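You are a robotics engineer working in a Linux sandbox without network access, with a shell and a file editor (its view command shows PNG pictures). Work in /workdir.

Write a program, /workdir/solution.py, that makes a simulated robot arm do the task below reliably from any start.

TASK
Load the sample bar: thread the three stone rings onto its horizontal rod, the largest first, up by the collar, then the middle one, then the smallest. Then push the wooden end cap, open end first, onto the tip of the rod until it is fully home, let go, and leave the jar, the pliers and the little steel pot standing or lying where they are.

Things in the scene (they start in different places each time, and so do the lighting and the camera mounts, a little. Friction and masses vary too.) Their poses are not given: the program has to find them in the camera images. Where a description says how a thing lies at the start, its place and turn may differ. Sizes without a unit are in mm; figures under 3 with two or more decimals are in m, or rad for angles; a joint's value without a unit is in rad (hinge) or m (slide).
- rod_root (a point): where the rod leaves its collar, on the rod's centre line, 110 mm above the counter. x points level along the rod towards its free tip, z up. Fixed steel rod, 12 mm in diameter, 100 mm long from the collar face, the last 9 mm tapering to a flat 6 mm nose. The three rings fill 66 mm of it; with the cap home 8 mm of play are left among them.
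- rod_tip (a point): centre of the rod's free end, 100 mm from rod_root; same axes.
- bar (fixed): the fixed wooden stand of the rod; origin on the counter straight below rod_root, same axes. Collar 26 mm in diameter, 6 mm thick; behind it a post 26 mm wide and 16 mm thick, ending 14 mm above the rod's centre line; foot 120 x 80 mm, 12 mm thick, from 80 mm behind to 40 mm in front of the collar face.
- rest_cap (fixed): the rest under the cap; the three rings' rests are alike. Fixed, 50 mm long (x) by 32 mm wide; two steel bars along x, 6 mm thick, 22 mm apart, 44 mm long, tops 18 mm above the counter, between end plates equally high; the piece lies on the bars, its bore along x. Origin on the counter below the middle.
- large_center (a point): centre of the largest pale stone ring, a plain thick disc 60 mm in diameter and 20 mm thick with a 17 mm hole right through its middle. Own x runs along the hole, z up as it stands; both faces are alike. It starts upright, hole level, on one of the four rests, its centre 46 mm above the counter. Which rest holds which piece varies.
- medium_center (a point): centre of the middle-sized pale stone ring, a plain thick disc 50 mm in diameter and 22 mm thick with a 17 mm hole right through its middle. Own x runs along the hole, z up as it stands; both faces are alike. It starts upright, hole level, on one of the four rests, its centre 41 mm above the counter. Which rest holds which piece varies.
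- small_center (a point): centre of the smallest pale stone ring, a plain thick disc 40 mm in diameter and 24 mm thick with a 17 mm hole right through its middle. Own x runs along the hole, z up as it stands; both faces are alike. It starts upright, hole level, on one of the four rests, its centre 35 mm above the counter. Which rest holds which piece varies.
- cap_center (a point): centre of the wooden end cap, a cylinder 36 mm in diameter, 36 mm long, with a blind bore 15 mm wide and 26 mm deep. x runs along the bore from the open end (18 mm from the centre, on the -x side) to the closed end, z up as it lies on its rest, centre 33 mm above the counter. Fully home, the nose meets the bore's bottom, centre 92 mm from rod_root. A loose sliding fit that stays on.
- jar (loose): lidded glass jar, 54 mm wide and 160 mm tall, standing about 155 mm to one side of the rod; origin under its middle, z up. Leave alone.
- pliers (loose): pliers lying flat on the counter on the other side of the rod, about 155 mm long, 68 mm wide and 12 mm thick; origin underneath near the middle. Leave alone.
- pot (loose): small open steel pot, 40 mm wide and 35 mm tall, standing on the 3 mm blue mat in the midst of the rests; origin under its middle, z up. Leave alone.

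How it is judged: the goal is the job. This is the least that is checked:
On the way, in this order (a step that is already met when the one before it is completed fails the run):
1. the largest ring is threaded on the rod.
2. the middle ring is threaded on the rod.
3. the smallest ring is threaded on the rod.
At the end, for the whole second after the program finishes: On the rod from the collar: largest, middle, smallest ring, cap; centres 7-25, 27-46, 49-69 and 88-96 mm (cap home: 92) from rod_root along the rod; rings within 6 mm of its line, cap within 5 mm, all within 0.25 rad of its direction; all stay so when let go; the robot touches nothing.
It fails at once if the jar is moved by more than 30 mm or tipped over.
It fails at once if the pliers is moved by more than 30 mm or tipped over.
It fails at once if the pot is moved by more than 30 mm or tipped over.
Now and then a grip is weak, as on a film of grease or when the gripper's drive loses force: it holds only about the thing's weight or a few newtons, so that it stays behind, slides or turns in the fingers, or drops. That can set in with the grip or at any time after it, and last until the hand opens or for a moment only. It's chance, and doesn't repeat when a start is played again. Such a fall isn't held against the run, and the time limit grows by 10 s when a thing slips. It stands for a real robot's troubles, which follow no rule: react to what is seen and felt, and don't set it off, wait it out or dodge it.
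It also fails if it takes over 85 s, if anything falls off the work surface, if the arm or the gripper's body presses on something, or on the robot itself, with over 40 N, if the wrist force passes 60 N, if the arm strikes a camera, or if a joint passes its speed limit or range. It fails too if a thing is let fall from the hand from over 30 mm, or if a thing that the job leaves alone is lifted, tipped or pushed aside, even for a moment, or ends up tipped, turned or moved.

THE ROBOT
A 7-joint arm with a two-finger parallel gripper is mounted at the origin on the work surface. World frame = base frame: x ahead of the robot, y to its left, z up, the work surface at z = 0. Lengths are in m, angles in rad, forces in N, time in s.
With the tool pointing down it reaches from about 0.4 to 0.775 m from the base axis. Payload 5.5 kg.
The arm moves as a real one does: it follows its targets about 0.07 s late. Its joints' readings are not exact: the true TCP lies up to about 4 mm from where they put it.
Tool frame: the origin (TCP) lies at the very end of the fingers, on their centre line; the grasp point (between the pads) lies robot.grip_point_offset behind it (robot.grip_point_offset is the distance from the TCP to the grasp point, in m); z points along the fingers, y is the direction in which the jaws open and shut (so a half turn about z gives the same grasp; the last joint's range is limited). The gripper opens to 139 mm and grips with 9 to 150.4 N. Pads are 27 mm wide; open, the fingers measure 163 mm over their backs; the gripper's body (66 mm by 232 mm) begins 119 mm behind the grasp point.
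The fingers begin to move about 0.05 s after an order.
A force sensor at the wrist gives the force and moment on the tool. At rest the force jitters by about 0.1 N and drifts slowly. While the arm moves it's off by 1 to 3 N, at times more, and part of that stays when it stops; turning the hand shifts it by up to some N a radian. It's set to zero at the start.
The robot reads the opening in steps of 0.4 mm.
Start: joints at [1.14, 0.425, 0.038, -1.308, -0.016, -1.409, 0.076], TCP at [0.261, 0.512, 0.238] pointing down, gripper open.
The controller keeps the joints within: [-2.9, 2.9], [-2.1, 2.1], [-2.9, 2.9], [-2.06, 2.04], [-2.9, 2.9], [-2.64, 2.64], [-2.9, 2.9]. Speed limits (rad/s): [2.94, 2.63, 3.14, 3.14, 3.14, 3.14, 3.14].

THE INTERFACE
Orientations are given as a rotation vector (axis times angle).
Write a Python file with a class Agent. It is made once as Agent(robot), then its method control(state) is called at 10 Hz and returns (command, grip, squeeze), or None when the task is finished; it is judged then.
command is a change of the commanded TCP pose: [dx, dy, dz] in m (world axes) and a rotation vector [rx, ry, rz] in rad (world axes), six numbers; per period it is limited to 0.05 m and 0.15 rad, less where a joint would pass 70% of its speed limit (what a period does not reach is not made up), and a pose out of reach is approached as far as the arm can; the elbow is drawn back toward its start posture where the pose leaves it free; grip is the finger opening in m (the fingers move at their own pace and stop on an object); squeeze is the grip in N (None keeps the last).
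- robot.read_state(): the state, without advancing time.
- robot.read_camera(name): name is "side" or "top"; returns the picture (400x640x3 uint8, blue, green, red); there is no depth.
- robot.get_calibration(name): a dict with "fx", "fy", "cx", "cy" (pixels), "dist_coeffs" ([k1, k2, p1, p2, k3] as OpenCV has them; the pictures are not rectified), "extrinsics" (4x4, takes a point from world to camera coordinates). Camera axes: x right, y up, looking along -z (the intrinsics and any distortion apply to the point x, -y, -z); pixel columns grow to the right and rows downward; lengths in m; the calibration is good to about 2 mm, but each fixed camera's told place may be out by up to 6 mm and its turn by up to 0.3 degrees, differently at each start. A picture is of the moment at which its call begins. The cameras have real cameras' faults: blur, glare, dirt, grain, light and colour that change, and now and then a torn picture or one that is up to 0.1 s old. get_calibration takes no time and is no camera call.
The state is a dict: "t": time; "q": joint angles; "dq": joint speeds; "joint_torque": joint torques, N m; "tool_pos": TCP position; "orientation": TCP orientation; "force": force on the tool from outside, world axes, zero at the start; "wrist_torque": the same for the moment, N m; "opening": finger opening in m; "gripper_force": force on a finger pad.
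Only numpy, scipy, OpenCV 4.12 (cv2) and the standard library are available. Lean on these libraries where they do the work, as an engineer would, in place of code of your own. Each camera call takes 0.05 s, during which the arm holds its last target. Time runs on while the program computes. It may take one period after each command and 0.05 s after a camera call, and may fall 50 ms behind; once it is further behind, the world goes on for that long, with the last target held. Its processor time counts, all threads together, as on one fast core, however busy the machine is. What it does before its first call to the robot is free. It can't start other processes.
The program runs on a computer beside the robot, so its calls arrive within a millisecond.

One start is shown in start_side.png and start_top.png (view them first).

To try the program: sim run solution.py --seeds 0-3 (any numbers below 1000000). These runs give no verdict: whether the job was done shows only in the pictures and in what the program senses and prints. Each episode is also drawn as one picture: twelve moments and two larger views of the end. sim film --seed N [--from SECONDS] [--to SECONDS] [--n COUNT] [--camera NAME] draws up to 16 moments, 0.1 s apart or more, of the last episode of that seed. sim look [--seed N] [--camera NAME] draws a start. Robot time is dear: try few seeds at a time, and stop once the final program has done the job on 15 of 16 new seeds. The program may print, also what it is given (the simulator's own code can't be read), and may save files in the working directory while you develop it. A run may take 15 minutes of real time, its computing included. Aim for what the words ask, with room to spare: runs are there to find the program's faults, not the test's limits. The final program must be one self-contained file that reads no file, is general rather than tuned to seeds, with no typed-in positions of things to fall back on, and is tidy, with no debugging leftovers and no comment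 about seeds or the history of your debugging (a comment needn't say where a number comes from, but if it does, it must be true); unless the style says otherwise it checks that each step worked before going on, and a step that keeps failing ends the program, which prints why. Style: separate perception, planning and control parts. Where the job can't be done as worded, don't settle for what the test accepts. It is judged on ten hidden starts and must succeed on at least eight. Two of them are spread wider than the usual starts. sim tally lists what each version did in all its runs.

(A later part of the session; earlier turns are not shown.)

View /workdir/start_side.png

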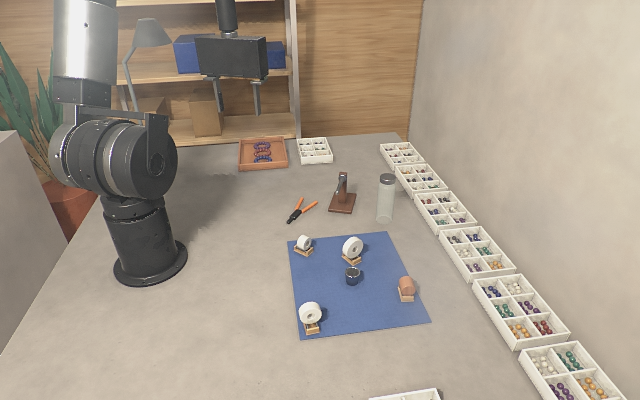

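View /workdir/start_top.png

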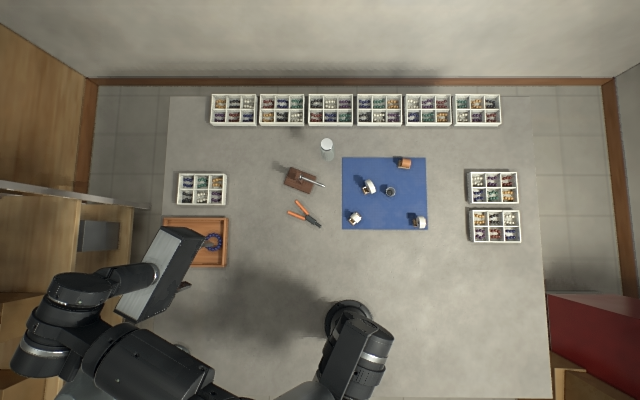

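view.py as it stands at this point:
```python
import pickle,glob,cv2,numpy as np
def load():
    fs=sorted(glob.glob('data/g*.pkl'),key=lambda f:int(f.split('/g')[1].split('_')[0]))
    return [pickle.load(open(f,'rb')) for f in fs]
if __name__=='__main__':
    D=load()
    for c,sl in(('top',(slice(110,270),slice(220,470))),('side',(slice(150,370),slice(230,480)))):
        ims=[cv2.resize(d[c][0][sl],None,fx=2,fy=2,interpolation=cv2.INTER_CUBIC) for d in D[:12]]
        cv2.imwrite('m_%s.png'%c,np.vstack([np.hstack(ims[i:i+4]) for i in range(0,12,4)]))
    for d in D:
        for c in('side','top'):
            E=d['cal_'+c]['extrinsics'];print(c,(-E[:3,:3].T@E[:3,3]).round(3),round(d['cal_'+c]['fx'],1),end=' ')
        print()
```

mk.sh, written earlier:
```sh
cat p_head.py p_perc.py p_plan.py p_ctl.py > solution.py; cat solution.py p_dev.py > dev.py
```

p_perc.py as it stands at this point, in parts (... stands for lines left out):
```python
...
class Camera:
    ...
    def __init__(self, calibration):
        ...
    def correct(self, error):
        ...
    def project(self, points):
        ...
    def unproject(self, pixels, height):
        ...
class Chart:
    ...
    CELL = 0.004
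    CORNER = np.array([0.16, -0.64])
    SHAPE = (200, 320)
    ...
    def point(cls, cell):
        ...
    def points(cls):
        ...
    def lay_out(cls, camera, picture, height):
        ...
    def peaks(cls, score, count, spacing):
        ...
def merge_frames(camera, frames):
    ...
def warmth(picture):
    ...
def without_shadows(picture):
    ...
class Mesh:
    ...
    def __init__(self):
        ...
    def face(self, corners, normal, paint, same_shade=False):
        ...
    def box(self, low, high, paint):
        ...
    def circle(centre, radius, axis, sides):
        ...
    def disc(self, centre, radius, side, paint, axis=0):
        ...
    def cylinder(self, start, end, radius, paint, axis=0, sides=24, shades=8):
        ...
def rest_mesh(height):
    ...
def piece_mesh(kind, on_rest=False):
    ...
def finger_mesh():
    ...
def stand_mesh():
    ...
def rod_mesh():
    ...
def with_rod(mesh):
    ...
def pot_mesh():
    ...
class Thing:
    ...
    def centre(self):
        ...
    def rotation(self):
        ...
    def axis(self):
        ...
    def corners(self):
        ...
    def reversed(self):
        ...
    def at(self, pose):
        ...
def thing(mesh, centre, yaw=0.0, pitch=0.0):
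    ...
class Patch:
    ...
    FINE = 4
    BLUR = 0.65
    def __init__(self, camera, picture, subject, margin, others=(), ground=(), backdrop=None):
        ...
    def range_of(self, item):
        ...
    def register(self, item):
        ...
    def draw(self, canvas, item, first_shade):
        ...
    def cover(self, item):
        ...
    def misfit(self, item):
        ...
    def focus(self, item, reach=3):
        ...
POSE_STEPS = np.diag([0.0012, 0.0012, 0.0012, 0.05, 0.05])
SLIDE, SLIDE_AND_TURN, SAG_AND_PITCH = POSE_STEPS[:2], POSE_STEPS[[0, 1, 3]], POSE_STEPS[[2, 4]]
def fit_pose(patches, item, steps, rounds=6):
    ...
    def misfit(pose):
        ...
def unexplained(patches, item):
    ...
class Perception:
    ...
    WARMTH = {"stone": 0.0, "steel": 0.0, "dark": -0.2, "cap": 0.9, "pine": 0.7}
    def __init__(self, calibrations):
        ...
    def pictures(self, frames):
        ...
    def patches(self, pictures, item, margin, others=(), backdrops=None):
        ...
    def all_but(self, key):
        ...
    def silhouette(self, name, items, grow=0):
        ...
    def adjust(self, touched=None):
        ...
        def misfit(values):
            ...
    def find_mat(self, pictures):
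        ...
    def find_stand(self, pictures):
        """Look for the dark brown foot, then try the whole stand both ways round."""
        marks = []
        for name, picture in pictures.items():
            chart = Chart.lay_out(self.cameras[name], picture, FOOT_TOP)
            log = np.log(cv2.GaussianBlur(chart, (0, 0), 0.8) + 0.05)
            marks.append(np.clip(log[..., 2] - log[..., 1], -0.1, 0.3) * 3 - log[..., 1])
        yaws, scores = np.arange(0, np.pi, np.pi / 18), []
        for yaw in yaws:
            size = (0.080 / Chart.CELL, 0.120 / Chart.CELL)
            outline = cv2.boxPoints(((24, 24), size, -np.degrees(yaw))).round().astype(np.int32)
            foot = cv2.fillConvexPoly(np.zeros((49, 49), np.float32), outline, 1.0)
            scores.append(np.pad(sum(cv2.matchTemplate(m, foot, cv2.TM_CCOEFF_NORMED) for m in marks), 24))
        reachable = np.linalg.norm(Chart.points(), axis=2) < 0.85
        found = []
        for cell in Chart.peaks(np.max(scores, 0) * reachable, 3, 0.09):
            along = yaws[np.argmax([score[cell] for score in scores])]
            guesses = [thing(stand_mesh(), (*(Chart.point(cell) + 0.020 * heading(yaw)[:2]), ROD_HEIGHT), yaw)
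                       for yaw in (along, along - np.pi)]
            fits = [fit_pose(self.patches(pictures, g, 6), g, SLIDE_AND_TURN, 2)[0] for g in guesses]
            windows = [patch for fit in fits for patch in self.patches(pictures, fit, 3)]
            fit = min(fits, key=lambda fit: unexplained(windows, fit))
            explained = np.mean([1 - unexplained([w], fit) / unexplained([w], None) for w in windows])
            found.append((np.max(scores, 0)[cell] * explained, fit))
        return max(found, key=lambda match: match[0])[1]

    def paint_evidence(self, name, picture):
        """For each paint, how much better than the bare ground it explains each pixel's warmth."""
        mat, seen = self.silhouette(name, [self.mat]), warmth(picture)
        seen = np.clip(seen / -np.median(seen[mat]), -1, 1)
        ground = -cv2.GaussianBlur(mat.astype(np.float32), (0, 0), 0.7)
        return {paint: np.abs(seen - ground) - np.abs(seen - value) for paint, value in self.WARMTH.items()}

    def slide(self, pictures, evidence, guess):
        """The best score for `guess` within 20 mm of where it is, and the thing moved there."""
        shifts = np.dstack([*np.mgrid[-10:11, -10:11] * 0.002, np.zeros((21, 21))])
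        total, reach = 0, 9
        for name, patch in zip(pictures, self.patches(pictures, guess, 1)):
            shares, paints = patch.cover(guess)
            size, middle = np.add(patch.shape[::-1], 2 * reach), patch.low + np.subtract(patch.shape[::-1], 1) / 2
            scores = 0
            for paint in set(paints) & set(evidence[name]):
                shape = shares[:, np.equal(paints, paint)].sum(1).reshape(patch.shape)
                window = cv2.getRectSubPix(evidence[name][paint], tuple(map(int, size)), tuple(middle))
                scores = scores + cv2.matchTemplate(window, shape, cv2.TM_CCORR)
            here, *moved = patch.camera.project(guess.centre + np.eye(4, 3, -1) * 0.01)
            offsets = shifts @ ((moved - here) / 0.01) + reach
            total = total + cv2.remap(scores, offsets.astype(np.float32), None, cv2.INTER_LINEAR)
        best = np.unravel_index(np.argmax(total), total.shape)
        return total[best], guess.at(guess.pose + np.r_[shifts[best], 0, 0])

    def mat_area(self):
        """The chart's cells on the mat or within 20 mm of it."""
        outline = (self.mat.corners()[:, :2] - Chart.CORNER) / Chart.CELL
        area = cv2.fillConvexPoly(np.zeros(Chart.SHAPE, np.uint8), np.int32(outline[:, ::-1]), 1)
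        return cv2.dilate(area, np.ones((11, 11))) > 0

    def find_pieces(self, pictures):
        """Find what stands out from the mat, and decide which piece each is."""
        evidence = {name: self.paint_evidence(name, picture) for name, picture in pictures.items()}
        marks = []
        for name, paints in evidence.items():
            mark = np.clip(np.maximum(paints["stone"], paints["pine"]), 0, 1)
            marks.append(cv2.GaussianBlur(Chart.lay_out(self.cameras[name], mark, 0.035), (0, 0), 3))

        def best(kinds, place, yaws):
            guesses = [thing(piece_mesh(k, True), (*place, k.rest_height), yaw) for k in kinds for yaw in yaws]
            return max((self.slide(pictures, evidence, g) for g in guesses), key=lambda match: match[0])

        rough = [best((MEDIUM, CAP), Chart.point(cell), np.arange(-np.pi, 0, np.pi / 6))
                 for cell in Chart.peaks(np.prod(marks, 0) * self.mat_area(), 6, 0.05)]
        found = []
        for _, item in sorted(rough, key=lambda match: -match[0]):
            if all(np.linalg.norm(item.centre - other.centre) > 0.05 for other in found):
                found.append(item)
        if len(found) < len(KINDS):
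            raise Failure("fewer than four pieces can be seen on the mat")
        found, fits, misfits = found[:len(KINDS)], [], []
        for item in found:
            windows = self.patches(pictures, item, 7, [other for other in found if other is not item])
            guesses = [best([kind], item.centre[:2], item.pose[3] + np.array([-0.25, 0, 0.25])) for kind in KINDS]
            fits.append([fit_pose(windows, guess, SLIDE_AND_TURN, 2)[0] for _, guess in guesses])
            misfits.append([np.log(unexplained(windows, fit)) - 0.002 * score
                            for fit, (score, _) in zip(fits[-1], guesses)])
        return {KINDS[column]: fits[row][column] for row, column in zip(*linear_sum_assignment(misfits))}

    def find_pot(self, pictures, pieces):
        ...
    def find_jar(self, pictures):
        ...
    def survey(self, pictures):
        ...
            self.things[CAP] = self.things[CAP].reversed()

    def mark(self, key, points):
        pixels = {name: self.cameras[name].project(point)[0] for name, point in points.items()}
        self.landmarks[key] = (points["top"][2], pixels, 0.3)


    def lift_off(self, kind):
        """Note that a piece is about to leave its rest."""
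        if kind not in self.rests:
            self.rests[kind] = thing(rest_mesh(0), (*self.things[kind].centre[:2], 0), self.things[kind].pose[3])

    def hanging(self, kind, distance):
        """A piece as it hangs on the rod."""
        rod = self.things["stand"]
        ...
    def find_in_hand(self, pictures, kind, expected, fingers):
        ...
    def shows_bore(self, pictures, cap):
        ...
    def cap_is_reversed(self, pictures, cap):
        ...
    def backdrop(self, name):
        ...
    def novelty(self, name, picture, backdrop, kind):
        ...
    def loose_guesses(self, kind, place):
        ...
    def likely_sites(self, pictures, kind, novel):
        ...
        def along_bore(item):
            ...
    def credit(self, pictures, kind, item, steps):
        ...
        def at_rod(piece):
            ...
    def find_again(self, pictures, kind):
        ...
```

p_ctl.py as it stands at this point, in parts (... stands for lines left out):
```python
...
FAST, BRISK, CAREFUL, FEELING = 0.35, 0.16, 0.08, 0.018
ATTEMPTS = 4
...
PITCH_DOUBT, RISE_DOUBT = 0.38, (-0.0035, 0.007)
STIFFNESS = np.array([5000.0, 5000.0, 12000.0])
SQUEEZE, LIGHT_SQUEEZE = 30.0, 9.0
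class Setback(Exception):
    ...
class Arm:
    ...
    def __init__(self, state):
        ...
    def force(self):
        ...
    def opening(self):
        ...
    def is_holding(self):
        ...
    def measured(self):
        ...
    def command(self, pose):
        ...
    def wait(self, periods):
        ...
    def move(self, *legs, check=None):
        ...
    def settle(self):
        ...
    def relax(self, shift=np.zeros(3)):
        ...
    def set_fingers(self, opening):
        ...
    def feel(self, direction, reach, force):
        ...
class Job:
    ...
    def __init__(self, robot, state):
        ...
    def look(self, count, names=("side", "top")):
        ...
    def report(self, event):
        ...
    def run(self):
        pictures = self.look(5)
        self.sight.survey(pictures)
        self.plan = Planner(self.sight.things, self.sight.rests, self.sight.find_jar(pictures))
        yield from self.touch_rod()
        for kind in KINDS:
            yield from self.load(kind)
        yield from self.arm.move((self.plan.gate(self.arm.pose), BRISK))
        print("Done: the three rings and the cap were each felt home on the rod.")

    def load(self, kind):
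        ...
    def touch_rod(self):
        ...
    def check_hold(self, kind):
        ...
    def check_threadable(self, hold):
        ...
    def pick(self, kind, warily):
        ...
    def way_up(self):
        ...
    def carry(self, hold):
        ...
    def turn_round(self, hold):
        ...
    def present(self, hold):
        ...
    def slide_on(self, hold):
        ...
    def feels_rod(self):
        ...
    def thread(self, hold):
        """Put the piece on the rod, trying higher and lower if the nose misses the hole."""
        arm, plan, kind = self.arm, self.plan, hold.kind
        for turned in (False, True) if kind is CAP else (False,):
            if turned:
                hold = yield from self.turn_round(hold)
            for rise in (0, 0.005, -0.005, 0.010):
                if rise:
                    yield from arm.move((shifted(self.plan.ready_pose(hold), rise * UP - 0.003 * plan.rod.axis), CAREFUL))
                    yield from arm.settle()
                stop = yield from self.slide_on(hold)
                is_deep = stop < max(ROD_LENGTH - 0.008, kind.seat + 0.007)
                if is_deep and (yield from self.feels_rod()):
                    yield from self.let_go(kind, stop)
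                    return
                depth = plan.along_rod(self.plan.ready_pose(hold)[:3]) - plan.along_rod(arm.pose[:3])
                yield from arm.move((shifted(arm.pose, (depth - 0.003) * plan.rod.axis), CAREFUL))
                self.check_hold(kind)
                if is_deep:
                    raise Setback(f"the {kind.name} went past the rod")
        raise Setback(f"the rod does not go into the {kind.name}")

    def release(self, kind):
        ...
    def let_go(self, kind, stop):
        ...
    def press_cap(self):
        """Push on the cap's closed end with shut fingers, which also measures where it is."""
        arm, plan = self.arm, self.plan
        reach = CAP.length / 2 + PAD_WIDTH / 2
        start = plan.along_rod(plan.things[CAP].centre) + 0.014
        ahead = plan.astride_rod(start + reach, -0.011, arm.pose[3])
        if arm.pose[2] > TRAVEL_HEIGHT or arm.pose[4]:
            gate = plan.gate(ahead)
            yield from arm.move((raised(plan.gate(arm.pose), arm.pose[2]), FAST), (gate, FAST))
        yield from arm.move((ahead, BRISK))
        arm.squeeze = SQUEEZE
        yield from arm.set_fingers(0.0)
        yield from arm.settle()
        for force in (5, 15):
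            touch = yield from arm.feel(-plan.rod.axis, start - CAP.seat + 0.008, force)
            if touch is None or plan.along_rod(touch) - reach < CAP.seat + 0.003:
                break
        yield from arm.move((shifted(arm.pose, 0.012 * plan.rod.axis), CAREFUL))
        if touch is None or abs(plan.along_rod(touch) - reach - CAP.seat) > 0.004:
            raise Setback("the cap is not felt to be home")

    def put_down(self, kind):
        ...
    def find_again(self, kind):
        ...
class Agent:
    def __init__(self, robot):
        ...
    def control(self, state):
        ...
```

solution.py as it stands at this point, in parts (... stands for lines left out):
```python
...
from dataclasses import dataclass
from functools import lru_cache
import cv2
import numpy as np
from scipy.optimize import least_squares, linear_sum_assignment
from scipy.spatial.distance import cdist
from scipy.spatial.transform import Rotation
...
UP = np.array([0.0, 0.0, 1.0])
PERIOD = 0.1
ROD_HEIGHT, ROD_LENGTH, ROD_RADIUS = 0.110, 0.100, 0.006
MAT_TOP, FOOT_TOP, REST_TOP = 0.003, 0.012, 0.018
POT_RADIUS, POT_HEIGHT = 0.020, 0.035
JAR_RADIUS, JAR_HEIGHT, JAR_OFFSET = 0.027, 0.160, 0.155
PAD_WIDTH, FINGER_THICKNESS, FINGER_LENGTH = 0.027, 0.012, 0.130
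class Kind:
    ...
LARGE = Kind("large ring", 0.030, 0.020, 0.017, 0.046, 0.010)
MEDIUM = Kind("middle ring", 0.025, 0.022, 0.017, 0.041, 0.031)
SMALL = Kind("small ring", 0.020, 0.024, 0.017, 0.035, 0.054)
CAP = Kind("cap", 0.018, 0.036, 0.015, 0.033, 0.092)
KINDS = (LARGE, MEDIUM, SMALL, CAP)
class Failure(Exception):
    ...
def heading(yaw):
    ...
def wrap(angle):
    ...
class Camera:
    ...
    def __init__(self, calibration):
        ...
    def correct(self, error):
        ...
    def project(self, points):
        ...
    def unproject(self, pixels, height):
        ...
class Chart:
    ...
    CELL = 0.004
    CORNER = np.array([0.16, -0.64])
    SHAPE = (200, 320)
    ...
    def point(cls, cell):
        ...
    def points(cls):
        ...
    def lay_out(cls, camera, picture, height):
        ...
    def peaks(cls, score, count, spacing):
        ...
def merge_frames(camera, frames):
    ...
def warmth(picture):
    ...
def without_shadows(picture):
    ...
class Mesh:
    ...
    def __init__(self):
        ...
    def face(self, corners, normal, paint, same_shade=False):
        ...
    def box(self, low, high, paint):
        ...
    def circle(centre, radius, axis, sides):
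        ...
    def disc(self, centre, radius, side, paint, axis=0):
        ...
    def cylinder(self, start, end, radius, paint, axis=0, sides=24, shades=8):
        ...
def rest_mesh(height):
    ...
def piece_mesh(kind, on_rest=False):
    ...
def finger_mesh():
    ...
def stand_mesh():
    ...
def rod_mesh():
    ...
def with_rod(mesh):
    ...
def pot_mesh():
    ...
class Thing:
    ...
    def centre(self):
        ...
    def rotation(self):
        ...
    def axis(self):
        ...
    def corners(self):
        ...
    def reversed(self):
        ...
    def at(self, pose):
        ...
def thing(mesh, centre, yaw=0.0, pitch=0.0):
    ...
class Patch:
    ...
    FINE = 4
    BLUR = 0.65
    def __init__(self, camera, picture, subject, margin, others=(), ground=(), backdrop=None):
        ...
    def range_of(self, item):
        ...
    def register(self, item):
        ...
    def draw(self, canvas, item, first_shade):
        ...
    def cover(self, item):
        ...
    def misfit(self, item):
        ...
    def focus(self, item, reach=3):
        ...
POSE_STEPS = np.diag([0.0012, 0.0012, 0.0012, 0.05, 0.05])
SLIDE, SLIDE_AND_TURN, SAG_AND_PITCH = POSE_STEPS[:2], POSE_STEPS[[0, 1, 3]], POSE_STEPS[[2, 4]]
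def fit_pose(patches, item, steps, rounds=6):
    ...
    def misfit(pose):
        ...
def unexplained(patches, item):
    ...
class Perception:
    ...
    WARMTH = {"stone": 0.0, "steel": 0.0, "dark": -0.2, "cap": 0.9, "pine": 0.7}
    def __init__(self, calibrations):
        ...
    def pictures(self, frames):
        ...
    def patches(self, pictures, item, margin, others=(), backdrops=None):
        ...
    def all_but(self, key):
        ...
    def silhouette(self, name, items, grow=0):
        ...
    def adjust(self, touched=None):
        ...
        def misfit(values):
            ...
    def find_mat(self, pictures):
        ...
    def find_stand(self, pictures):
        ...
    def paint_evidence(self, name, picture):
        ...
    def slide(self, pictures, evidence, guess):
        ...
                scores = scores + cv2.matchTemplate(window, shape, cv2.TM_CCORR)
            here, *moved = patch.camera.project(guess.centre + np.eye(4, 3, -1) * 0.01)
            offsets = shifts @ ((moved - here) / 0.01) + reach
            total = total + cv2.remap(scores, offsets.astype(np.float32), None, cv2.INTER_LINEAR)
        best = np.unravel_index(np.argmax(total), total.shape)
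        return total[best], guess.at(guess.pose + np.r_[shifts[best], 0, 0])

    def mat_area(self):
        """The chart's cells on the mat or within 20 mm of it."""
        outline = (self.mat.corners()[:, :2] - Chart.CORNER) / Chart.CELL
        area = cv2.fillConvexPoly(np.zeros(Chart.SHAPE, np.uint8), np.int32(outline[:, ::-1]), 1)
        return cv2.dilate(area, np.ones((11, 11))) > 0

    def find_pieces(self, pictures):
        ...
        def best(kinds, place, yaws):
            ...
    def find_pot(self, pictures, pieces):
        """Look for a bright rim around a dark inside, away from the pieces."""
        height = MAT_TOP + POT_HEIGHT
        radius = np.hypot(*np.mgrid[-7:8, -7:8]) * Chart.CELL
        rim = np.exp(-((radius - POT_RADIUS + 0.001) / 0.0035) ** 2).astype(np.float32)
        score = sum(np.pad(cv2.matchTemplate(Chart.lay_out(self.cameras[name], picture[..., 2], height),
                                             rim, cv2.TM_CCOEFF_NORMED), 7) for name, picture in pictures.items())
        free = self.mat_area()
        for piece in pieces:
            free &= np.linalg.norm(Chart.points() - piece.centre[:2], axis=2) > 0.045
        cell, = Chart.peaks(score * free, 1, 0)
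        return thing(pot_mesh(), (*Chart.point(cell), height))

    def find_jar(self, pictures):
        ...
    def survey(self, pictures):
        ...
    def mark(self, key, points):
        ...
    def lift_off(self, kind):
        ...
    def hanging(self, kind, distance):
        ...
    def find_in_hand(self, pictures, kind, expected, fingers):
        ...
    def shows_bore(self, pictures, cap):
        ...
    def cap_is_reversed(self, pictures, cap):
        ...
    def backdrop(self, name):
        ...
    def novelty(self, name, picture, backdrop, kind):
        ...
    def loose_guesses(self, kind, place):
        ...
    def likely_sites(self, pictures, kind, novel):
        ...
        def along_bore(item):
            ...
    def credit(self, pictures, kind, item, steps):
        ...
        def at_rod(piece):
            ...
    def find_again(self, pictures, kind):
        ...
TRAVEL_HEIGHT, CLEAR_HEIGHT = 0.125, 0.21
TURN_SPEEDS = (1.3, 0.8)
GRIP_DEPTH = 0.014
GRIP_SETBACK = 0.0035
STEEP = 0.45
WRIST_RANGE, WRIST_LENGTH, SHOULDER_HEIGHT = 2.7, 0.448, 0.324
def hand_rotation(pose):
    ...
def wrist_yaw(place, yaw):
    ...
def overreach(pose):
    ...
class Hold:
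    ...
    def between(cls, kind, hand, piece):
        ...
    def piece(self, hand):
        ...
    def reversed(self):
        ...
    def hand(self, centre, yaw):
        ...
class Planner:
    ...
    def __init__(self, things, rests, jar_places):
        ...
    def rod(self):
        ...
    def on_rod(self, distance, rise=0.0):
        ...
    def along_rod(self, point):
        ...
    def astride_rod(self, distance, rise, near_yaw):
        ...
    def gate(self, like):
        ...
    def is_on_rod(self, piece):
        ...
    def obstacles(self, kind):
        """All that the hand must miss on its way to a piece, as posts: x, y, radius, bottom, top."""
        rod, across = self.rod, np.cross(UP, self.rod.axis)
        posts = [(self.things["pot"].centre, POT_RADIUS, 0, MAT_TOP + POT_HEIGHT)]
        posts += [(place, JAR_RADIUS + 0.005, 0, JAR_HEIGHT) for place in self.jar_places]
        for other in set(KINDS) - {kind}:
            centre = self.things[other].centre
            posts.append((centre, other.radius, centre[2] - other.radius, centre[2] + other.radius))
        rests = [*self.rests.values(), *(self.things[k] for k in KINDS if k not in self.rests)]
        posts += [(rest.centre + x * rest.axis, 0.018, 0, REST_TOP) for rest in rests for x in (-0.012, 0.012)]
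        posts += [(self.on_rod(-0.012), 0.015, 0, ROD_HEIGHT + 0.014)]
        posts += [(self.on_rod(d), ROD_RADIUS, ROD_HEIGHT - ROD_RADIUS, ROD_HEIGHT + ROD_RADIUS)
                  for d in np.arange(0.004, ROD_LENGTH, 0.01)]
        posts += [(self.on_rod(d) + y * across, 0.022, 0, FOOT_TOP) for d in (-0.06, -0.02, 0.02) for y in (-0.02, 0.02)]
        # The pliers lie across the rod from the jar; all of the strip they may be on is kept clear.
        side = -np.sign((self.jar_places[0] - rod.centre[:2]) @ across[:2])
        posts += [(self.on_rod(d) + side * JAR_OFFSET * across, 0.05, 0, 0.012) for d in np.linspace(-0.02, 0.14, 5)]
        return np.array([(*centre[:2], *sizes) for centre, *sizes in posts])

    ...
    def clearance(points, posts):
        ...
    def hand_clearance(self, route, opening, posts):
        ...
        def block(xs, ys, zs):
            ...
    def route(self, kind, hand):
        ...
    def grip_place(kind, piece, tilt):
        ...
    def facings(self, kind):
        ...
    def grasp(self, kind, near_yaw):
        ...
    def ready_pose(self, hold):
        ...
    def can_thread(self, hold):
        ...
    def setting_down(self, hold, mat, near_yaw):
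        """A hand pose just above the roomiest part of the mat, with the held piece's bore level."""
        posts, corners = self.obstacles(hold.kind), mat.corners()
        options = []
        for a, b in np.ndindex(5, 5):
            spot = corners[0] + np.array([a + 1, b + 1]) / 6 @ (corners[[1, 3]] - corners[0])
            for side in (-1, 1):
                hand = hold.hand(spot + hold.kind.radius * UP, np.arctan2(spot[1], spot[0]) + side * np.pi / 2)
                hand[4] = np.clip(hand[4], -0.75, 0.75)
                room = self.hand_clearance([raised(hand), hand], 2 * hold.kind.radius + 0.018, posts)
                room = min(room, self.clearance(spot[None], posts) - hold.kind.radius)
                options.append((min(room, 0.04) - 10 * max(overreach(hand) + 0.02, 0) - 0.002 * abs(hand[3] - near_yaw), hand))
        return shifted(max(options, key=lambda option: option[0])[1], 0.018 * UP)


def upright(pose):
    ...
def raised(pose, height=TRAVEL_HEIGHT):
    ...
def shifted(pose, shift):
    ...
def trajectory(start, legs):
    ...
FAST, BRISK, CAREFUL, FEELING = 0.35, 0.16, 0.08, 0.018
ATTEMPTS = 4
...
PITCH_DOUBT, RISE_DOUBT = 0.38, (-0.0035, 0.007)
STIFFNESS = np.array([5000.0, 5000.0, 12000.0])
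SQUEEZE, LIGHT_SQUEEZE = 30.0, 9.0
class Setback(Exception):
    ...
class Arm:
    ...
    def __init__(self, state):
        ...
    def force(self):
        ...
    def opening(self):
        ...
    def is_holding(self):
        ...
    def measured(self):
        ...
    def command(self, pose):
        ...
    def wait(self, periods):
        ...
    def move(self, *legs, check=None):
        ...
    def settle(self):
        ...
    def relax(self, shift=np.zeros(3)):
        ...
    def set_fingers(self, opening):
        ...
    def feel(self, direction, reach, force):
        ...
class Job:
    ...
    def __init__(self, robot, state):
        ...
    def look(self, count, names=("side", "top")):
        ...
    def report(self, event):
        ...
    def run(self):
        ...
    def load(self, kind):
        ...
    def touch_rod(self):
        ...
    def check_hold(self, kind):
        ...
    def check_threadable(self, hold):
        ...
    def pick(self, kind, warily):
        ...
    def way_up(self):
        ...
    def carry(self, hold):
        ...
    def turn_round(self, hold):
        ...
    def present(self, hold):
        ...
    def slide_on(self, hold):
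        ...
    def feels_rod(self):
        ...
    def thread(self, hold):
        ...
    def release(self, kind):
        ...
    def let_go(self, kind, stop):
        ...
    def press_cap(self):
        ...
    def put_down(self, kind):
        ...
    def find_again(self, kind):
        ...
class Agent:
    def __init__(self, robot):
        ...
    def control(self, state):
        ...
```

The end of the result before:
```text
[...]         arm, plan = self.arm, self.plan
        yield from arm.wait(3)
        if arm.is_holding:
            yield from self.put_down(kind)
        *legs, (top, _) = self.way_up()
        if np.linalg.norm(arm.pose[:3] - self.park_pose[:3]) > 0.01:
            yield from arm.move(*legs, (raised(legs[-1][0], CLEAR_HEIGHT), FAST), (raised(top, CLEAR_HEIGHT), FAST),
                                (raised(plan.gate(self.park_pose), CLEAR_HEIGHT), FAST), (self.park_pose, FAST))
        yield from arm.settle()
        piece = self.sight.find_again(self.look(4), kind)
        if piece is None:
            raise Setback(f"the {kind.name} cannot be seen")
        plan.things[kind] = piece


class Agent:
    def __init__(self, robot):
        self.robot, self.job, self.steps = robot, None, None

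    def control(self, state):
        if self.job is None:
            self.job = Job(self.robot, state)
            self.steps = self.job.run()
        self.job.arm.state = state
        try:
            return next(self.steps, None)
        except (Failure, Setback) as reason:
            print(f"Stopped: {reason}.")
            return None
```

```bash
cd /workdir; cat > tw.py <<'E'
exec(open('solution.py').read())
from view import load
import sys
from multiprocessing import Pool
D=load()
def one(i):
    d=D[i];cal={c:d['cal_'+c] for c in('side','top')}
    P=Perception(cal);pics=P.pictures({c:d[c] for c in cal});P.survey(pics);out=[]
    C=np.array([P.things[k].centre for k in KINDS])
    for ax,sg in ((1,1),((0,1),(0,-1),(1,-1))[i%3]):
        edge=(C[:,ax]*sg).max()-0.02;new={}
        for n,p in pics.items():
            g=np.mgrid[:400,:640][::-1].reshape(2,-1).T;w=P.cameras[n].unproject(g,0.003)[:,ax].reshape(400,640)*sg
            mat=P.silhouette(n,[P.mat],1);wm=warmth(p);mc=np.median(p[mat],0)
            body=P.silhouette(n,list(P.things.values()))
            b=np.clip((p[...,0]-p[...,2])/(mc[0]-mc[2]),0,1.3)*mat*np.clip((w-edge)/.003,0,1)
            new[n]=(p+b[...,None]*(1-mc)).astype(np.float32)
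        if i==0 and ax==1: cv2.imwrite('z.png',np.hstack([np.uint8(np.clip(x*140,0,255)) for x in new.values()]))
        Q=Perception(cal)
        try:
            Q.survey(new)
            out.append('%5.1f mm %4.1f deg'%(max(np.linalg.norm(Q.things[k].centre-P.things[k].centre) for k in P.things)*1e3,max(abs(np.degrees(wrap(2*(Q.things[k].pose[3]-P.things[k].pose[3]))/2)) for k in KINDS)))
        except Failure as e: out.append(str(e))
    return i,out
with Pool(4) as p:
    for r in p.map(one,range(0,40,2)): print(r)
E
OMP_NUM_THREADS=1 python3 tw.py
```

View /workdir/z.png

```text
(0, ['  0.8 mm  0.3 deg', 'fewer than four pieces can be seen on the mat'])
(2, ['  0.7 mm  1.8 deg', '  0.8 mm  1.2 deg'])
(4, ['160.5 mm  1.7 deg', '102.9 mm 33.7 deg'])
(6, ['  2.0 mm  2.2 deg', '108.5 mm 39.8 deg'])
(8, ['fewer than four pieces can be seen on the mat', '  0.5 mm  1.3 deg'])
(10, ['  0.6 mm  0.9 deg', '  1.3 mm  0.9 deg'])
(12, ['165.8 mm 45.0 deg', '  1.0 mm  0.5 deg'])
(14, ['141.4 mm 33.8 deg', '  0.4 mm  0.9 deg'])
(16, ['  1.0 mm  0.3 deg', '  0.4 mm  0.3 deg'])
(18, ['194.3 mm 58.6 deg', '212.4 mm 81.2 deg'])
(20, ['  3.4 mm  1.4 deg', '  0.7 mm  0.8 deg'])
(22, ['  1.3 mm  0.4 deg', '  1.9 mm  1.1 deg'])
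(24, ['  2.4 mm  1.5 deg', '  0.4 mm  1.0 deg'])
(26, [' 36.5 mm 17.7 deg', '  0.6 mm  0.4 deg'])
(28, ['fewer than four pieces can be seen on the mat', '  0.5 mm  0.3 deg'])
(30, ['  0.6 mm  0.2 deg', '  0.5 mm  0.3 deg'])
(32, ['  0.5 mm  1.4 deg', '104.7 mm  1.0 deg'])
(34, ['  1.0 mm  1.0 deg', '  0.4 mm  0.4 deg'])
(36, ['  0.8 mm  0.5 deg', '165.3 mm 76.7 deg'])
(38, ['  1.3 mm  2.6 deg', '  0.9 mm  0.7 deg'])
```

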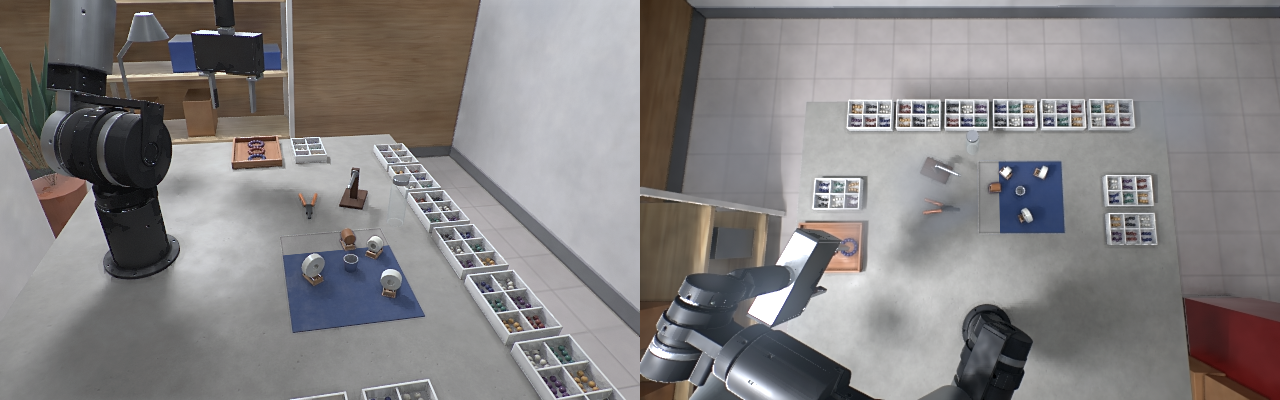

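```bash
cd /workdir; python3 - <<'E'
s=open('p_perc.py').read()
a=s.index('    def paint_evidence');b=s.index('    def slide(')
s=s[:a]+'''    def paint_evidence(self, name, picture):
        """For each paint, how much better than the bare ground it explains each pixel."""
        mat, seen = self.silhouette(name, [self.mat]), warmth(picture)
        seen = np.clip(seen / -np.median(seen[mat]), -1, 1)
        ground = -cv2.GaussianBlur(mat.astype(np.float32), (0, 0), 0.7)
        evidence = {paint: np.abs(seen - ground) - np.abs(seen - value) for paint, value in self.WARMTH.items()}
        # Against the counter, stone shows only by being brighter.
        green, off_mat = picture[..., 1], np.float32(~mat)
        counter = cv2.blur(green * off_mat, (41, 41)) / (cv2.blur(off_mat, (41, 41)) + 1e-6)
        evidence["stone"] += (1 + ground) * np.clip((green / (counter + 0.01) - 1.04) / 0.2, -0.2, 1)
        return evidence

'''+s[b:]
s=s.replace("within 20 mm of it.\"\"\"\n        outline","within 48 mm of it.\"\"\"\n        outline").replace("np.ones((11, 11))) > 0","np.ones((25, 25))) > 0")
a=s.index('        marks = []\n        for name, paints in evidence');b=s.index('        def best(kinds')
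s=s[:a]+'''        marks = []
        for name, paints in evidence.items():
            mark = sum(Chart.lay_out(self.cameras[name], np.clip(paints[paint], 0, 1), height)
                       for paint, height in (("stone", 0.04), ("cap", 0.02)))
            marks.append(cv2.GaussianBlur(mark, (0, 0), 3) + 0.1)

'''+s[b:]
s=s.replace("self.mat_area(), 6, 0.05)]","self.mat_area(), 7, 0.055)]")
s=s.replace('''        found, fits, misfits = found[:len(KINDS)], [], []
        for item in found:
            windows = self.patches(pictures, item, 7, [other for other in found if other is not item])
''','''        fits, misfits = [], []
        for item in found[:len(KINDS) + 2]:
            windows = self.patches(pictures, item, 7, [other for other in found[:len(KINDS)] if other is not item])
''').replace('''            misfits.append([np.log(unexplained(windows, fit)) - 0.002 * score
''','''            misfits.append([np.log(unexplained(windows, fit) / unexplained(windows, None)) - 0.002 * score
''')
s=s.replace("0.3)\n\n\n    def lift_off","0.3)\n\n    def lift_off")
s=s.replace("find_pieces(self, pictures):\n        \"\"\"Find what stands out from the mat,","find_pieces(self, pictures):\n        \"\"\"Find what stands out on and around the mat,")
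open('p_perc.py','w').write(s)
s=open('p_ctl.py').read()
s=s.replace("Done: the three rings and the cap were each felt home on the rod.","Done: the three rings were felt to be on the rod, and the cap to be home.")
s=s.replace("start = plan.along_rod(plan.things[CAP].centre) + 0.014","start = plan.along_rod(plan.things[CAP].centre) + 0.017")
s=s.replace("yield from arm.move((shifted(self.plan.ready_pose(hold), rise","yield from arm.move((shifted(plan.ready_pose(hold), rise").replace("plan.along_rod(self.plan.ready_pose","plan.along_rod(plan.ready_pose")
open('p_ctl.py','w').write(s)
E
sh mk.sh; OMP_NUM_THREADS=1 python3 tw.py
```

```text
(0, ['  0.8 mm  0.3 deg', '  1.1 mm  0.4 deg'])
(2, ['  0.7 mm  1.8 deg', '  0.8 mm  1.2 deg'])
(4, ['  1.0 mm  0.9 deg', '  0.4 mm  0.5 deg'])
(6, ['  2.0 mm  2.1 deg', '  1.1 mm  0.6 deg'])
(8, ['  0.9 mm  1.6 deg', '  0.5 mm  1.3 deg'])
(10, ['  0.6 mm  0.7 deg', '  1.3 mm  0.9 deg'])
(12, ['  0.7 mm  0.5 deg', '  1.0 mm  0.3 deg'])
(14, ['  1.4 mm  0.6 deg', '  0.4 mm  0.9 deg'])
(16, ['  0.6 mm  0.2 deg', '  0.4 mm  0.3 deg'])
(18, ['  0.8 mm  1.2 deg', '  0.8 mm  0.6 deg'])
(20, ['  3.5 mm  1.0 deg', '  0.7 mm  0.9 deg'])
(22, ['  3.7 mm  3.6 deg', '  1.4 mm  1.3 deg'])
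(24, ['  2.4 mm  1.1 deg', '  1.0 mm  1.3 deg'])
(26, ['  0.5 mm  0.7 deg', '  0.6 mm  0.2 deg'])
(28, ['215.2 mm  0.7 deg', '  0.5 mm  0.3 deg'])
(30, ['  0.6 mm  0.5 deg', '  0.5 mm  0.3 deg'])
(32, ['  0.5 mm  1.7 deg', '260.6 mm  1.1 deg'])
(34, ['  1.0 mm  1.2 deg', '  0.4 mm  0.5 deg'])
(36, ['  0.8 mm  0.3 deg', '  1.3 mm  0.8 deg'])
(38, ['  1.2 mm  2.2 deg', '  0.8 mm  0.8 deg'])
```

```bash
cd /workdir; sed -i "s/        except Failure/            out+=[(getattr(k,'name',k),Q.things[k].centre.round(3),P.things[k].centre.round(3)) for k in P.things if np.linalg.norm(Q.things[k].centre-P.things[k].centre)>.01]\n        except Failure/; s/range(0,40,2)/(28,32)/" tw.py; OMP_NUM_THREADS=1 python3 tw.py
cat > tr.py <<'E'
exec(open('solution.py').read())
from view import load
from multiprocessing import Pool
import time
D=load()
def one(i):
    d=D[i];cal={c:d['cal_'+c] for c in('side','top')};t=time.process_time()
    P=Perception(cal);pics=P.pictures({c:d[c] for c in cal});P.survey(pics)
    res=max(np.abs(P.cameras[c].unproject(P.landmarks[k][1][c],P.landmarks[k][0])[0]-P.things[k].centre).max() for k in P.things for c in pics)
    ims=[]
    for k in (*KINDS,'pot'):
        u=P.cameras['side'].project(P.things[k].centre)[0]
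        ims.append(cv2.resize(np.uint8(np.clip(cv2.getRectSubPix(pics['side'],(36,36),tuple(u))*140,0,255)),(90,90)))
    return round(res*1e3,1),np.hstack(ims),time.process_time()-t
with Pool(4) as p: R=p.map(one,range(40))
print([float(r[0]) for r in R],np.mean([r[2] for r in R]))
cv2.imwrite('z.png',np.vstack([np.hstack([r[1] for r in R[i:i+4]]) for i in range(0,40,4)]))
E
OMP_NUM_THREADS=1 python3 tr.py
```

View /workdir/z.png

```text
(28, ['215.2 mm  0.7 deg', ('pot', array([ 0.361, -0.234,  0.038]), array([ 0.447, -0.037,  0.038])), '  0.5 mm  0.3 deg'])
(32, ['  0.5 mm  1.7 deg', '260.6 mm  1.1 deg', ('pot', array([0.584, 0.064, 0.038]), array([ 0.564, -0.196,  0.038]))])
[1.2, 1.3, 1.1, 1.5, 1.1, 1.4, 1.2, 1.3, 0.9, 1.2, 1.1, 1.5, 1.9, 1.0, 1.1, 1.6, 1.5, 1.0, 0.9, 1.1, 1.0, 0.7, 1.3, 2.1, 0.8, 1.6, 1.9, 0.7, 1.2, 0.8, 1.2, 0.8, 1.2, 1.1, 0.9, 0.9, 1.5, 1.0, 1.3, 0.8] 3.89332159745
```

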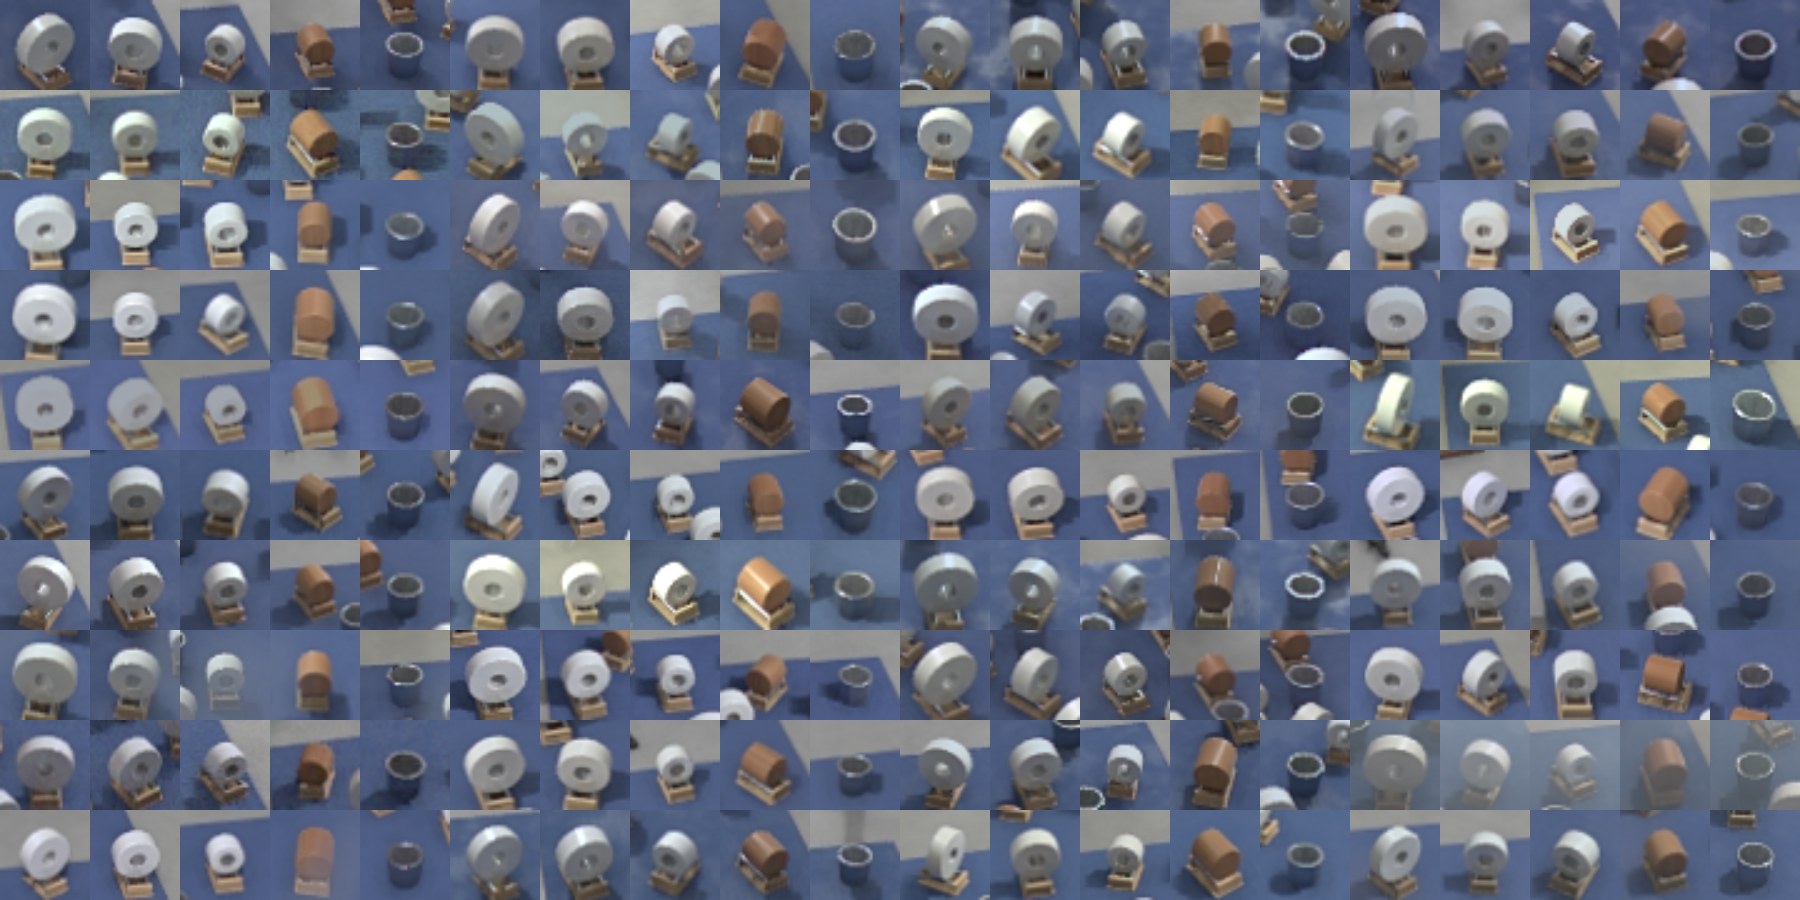

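```bash
cd /workdir; python3 - <<'E'
s=open('p_perc.py').read()
s=s.replace('''    def mat_area(self):
        """The chart's cells on the mat or within 48 mm of it."""''','''    def mat_area(self, margin):
        """The chart's cells on the mat or within `margin` of it."""''').replace("np.ones((25, 25))) > 0","np.ones((2 * round(margin / Chart.CELL) + 1,) * 2)) > 0").replace("self.mat_area(), 7","self.mat_area(0.048), 7").replace("free = self.mat_area()","free = self.mat_area(0.016)")
open('p_perc.py','w').write(s)
s=open('p_plan.py').read()
s=s.replace('''                options.append((min(room, 0.04) - 10 * max(overreach(hand) + 0.02, 0) - 0.002 * abs(hand[3] - near_yaw), hand))
''','''                effort = 10 * max(overreach(hand) + 0.02, 0) + 0.002 * abs(hand[3] - near_yaw)
                options.append((min(room, 0.04) - effort, hand))
''').replace('''        posts += [(self.on_rod(d) + y * across, 0.022, 0, FOOT_TOP) for d in (-0.06, -0.02, 0.02) for y in (-0.02, 0.02)]
''','''        posts += [(self.on_rod(d) + y * across, 0.022, 0, FOOT_TOP)
                  for d in (-0.06, -0.02, 0.02) for y in (-0.02, 0.02)]
''')
open('p_plan.py','w').write(s)
E
sh mk.sh; awk 'length>120' solution.py; echo '{"3":["drop",0.2]}' > faults.json; sim run dev.py --seeds 12-12;  echo '{"0":["drop",0.135],"3":["midrod",0.098]}' > faults.json; sim run dev.py --seeds 13-13
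```

```text
seed 12: ran (45.13 s, 2.33 s of it while the program computed)
  peaks (forces smoothed over 0.04 s; joint_speed as a share of its limit): {'wrist_N': 13.92, 'joint_speed': 0.35}
  printed:
      7.2 tip moved [-0.0888 -3.0045  0.    ]
      15.7 stop large ring 0.0118
      24.4 stop middle ring 0.0328
      33.3 stop small ring 0.0559
      37.0 INJECT ['drop', 0.2]
    39.9 s: the cap slipped in the fingers.
      42.8 found [0.4328 0.1336 0.018  1.3719 0.    ]
    Stopped: the cap lies too close to something else to be gripped.
    log 19
seed 12 drawn, picture: /workdir/pics/film_61_12.png
1 run
seed 13: ran (19.16 s, 2.06 s of it while the program computed)
  peaks (forces smoothed over 0.04 s; joint_speed as a share of its limit): {'wrist_N': 24.28, 'joint_speed': 0.4}
  printed:
      7.2 tip moved [-4.109   0.4378  0.    ]
      10.8 INJECT ['drop', 0.135]
    14.1 s: the large ring slipped in the fingers.
      16.9 found [0.3376 0.2423 0.01   0.     1.5708]
    Stopped: the large ring lies too close to something else to be gripped.
    log 20
seed 13 drawn, picture: /workdir/pics/film_62_13.png
1 run
```

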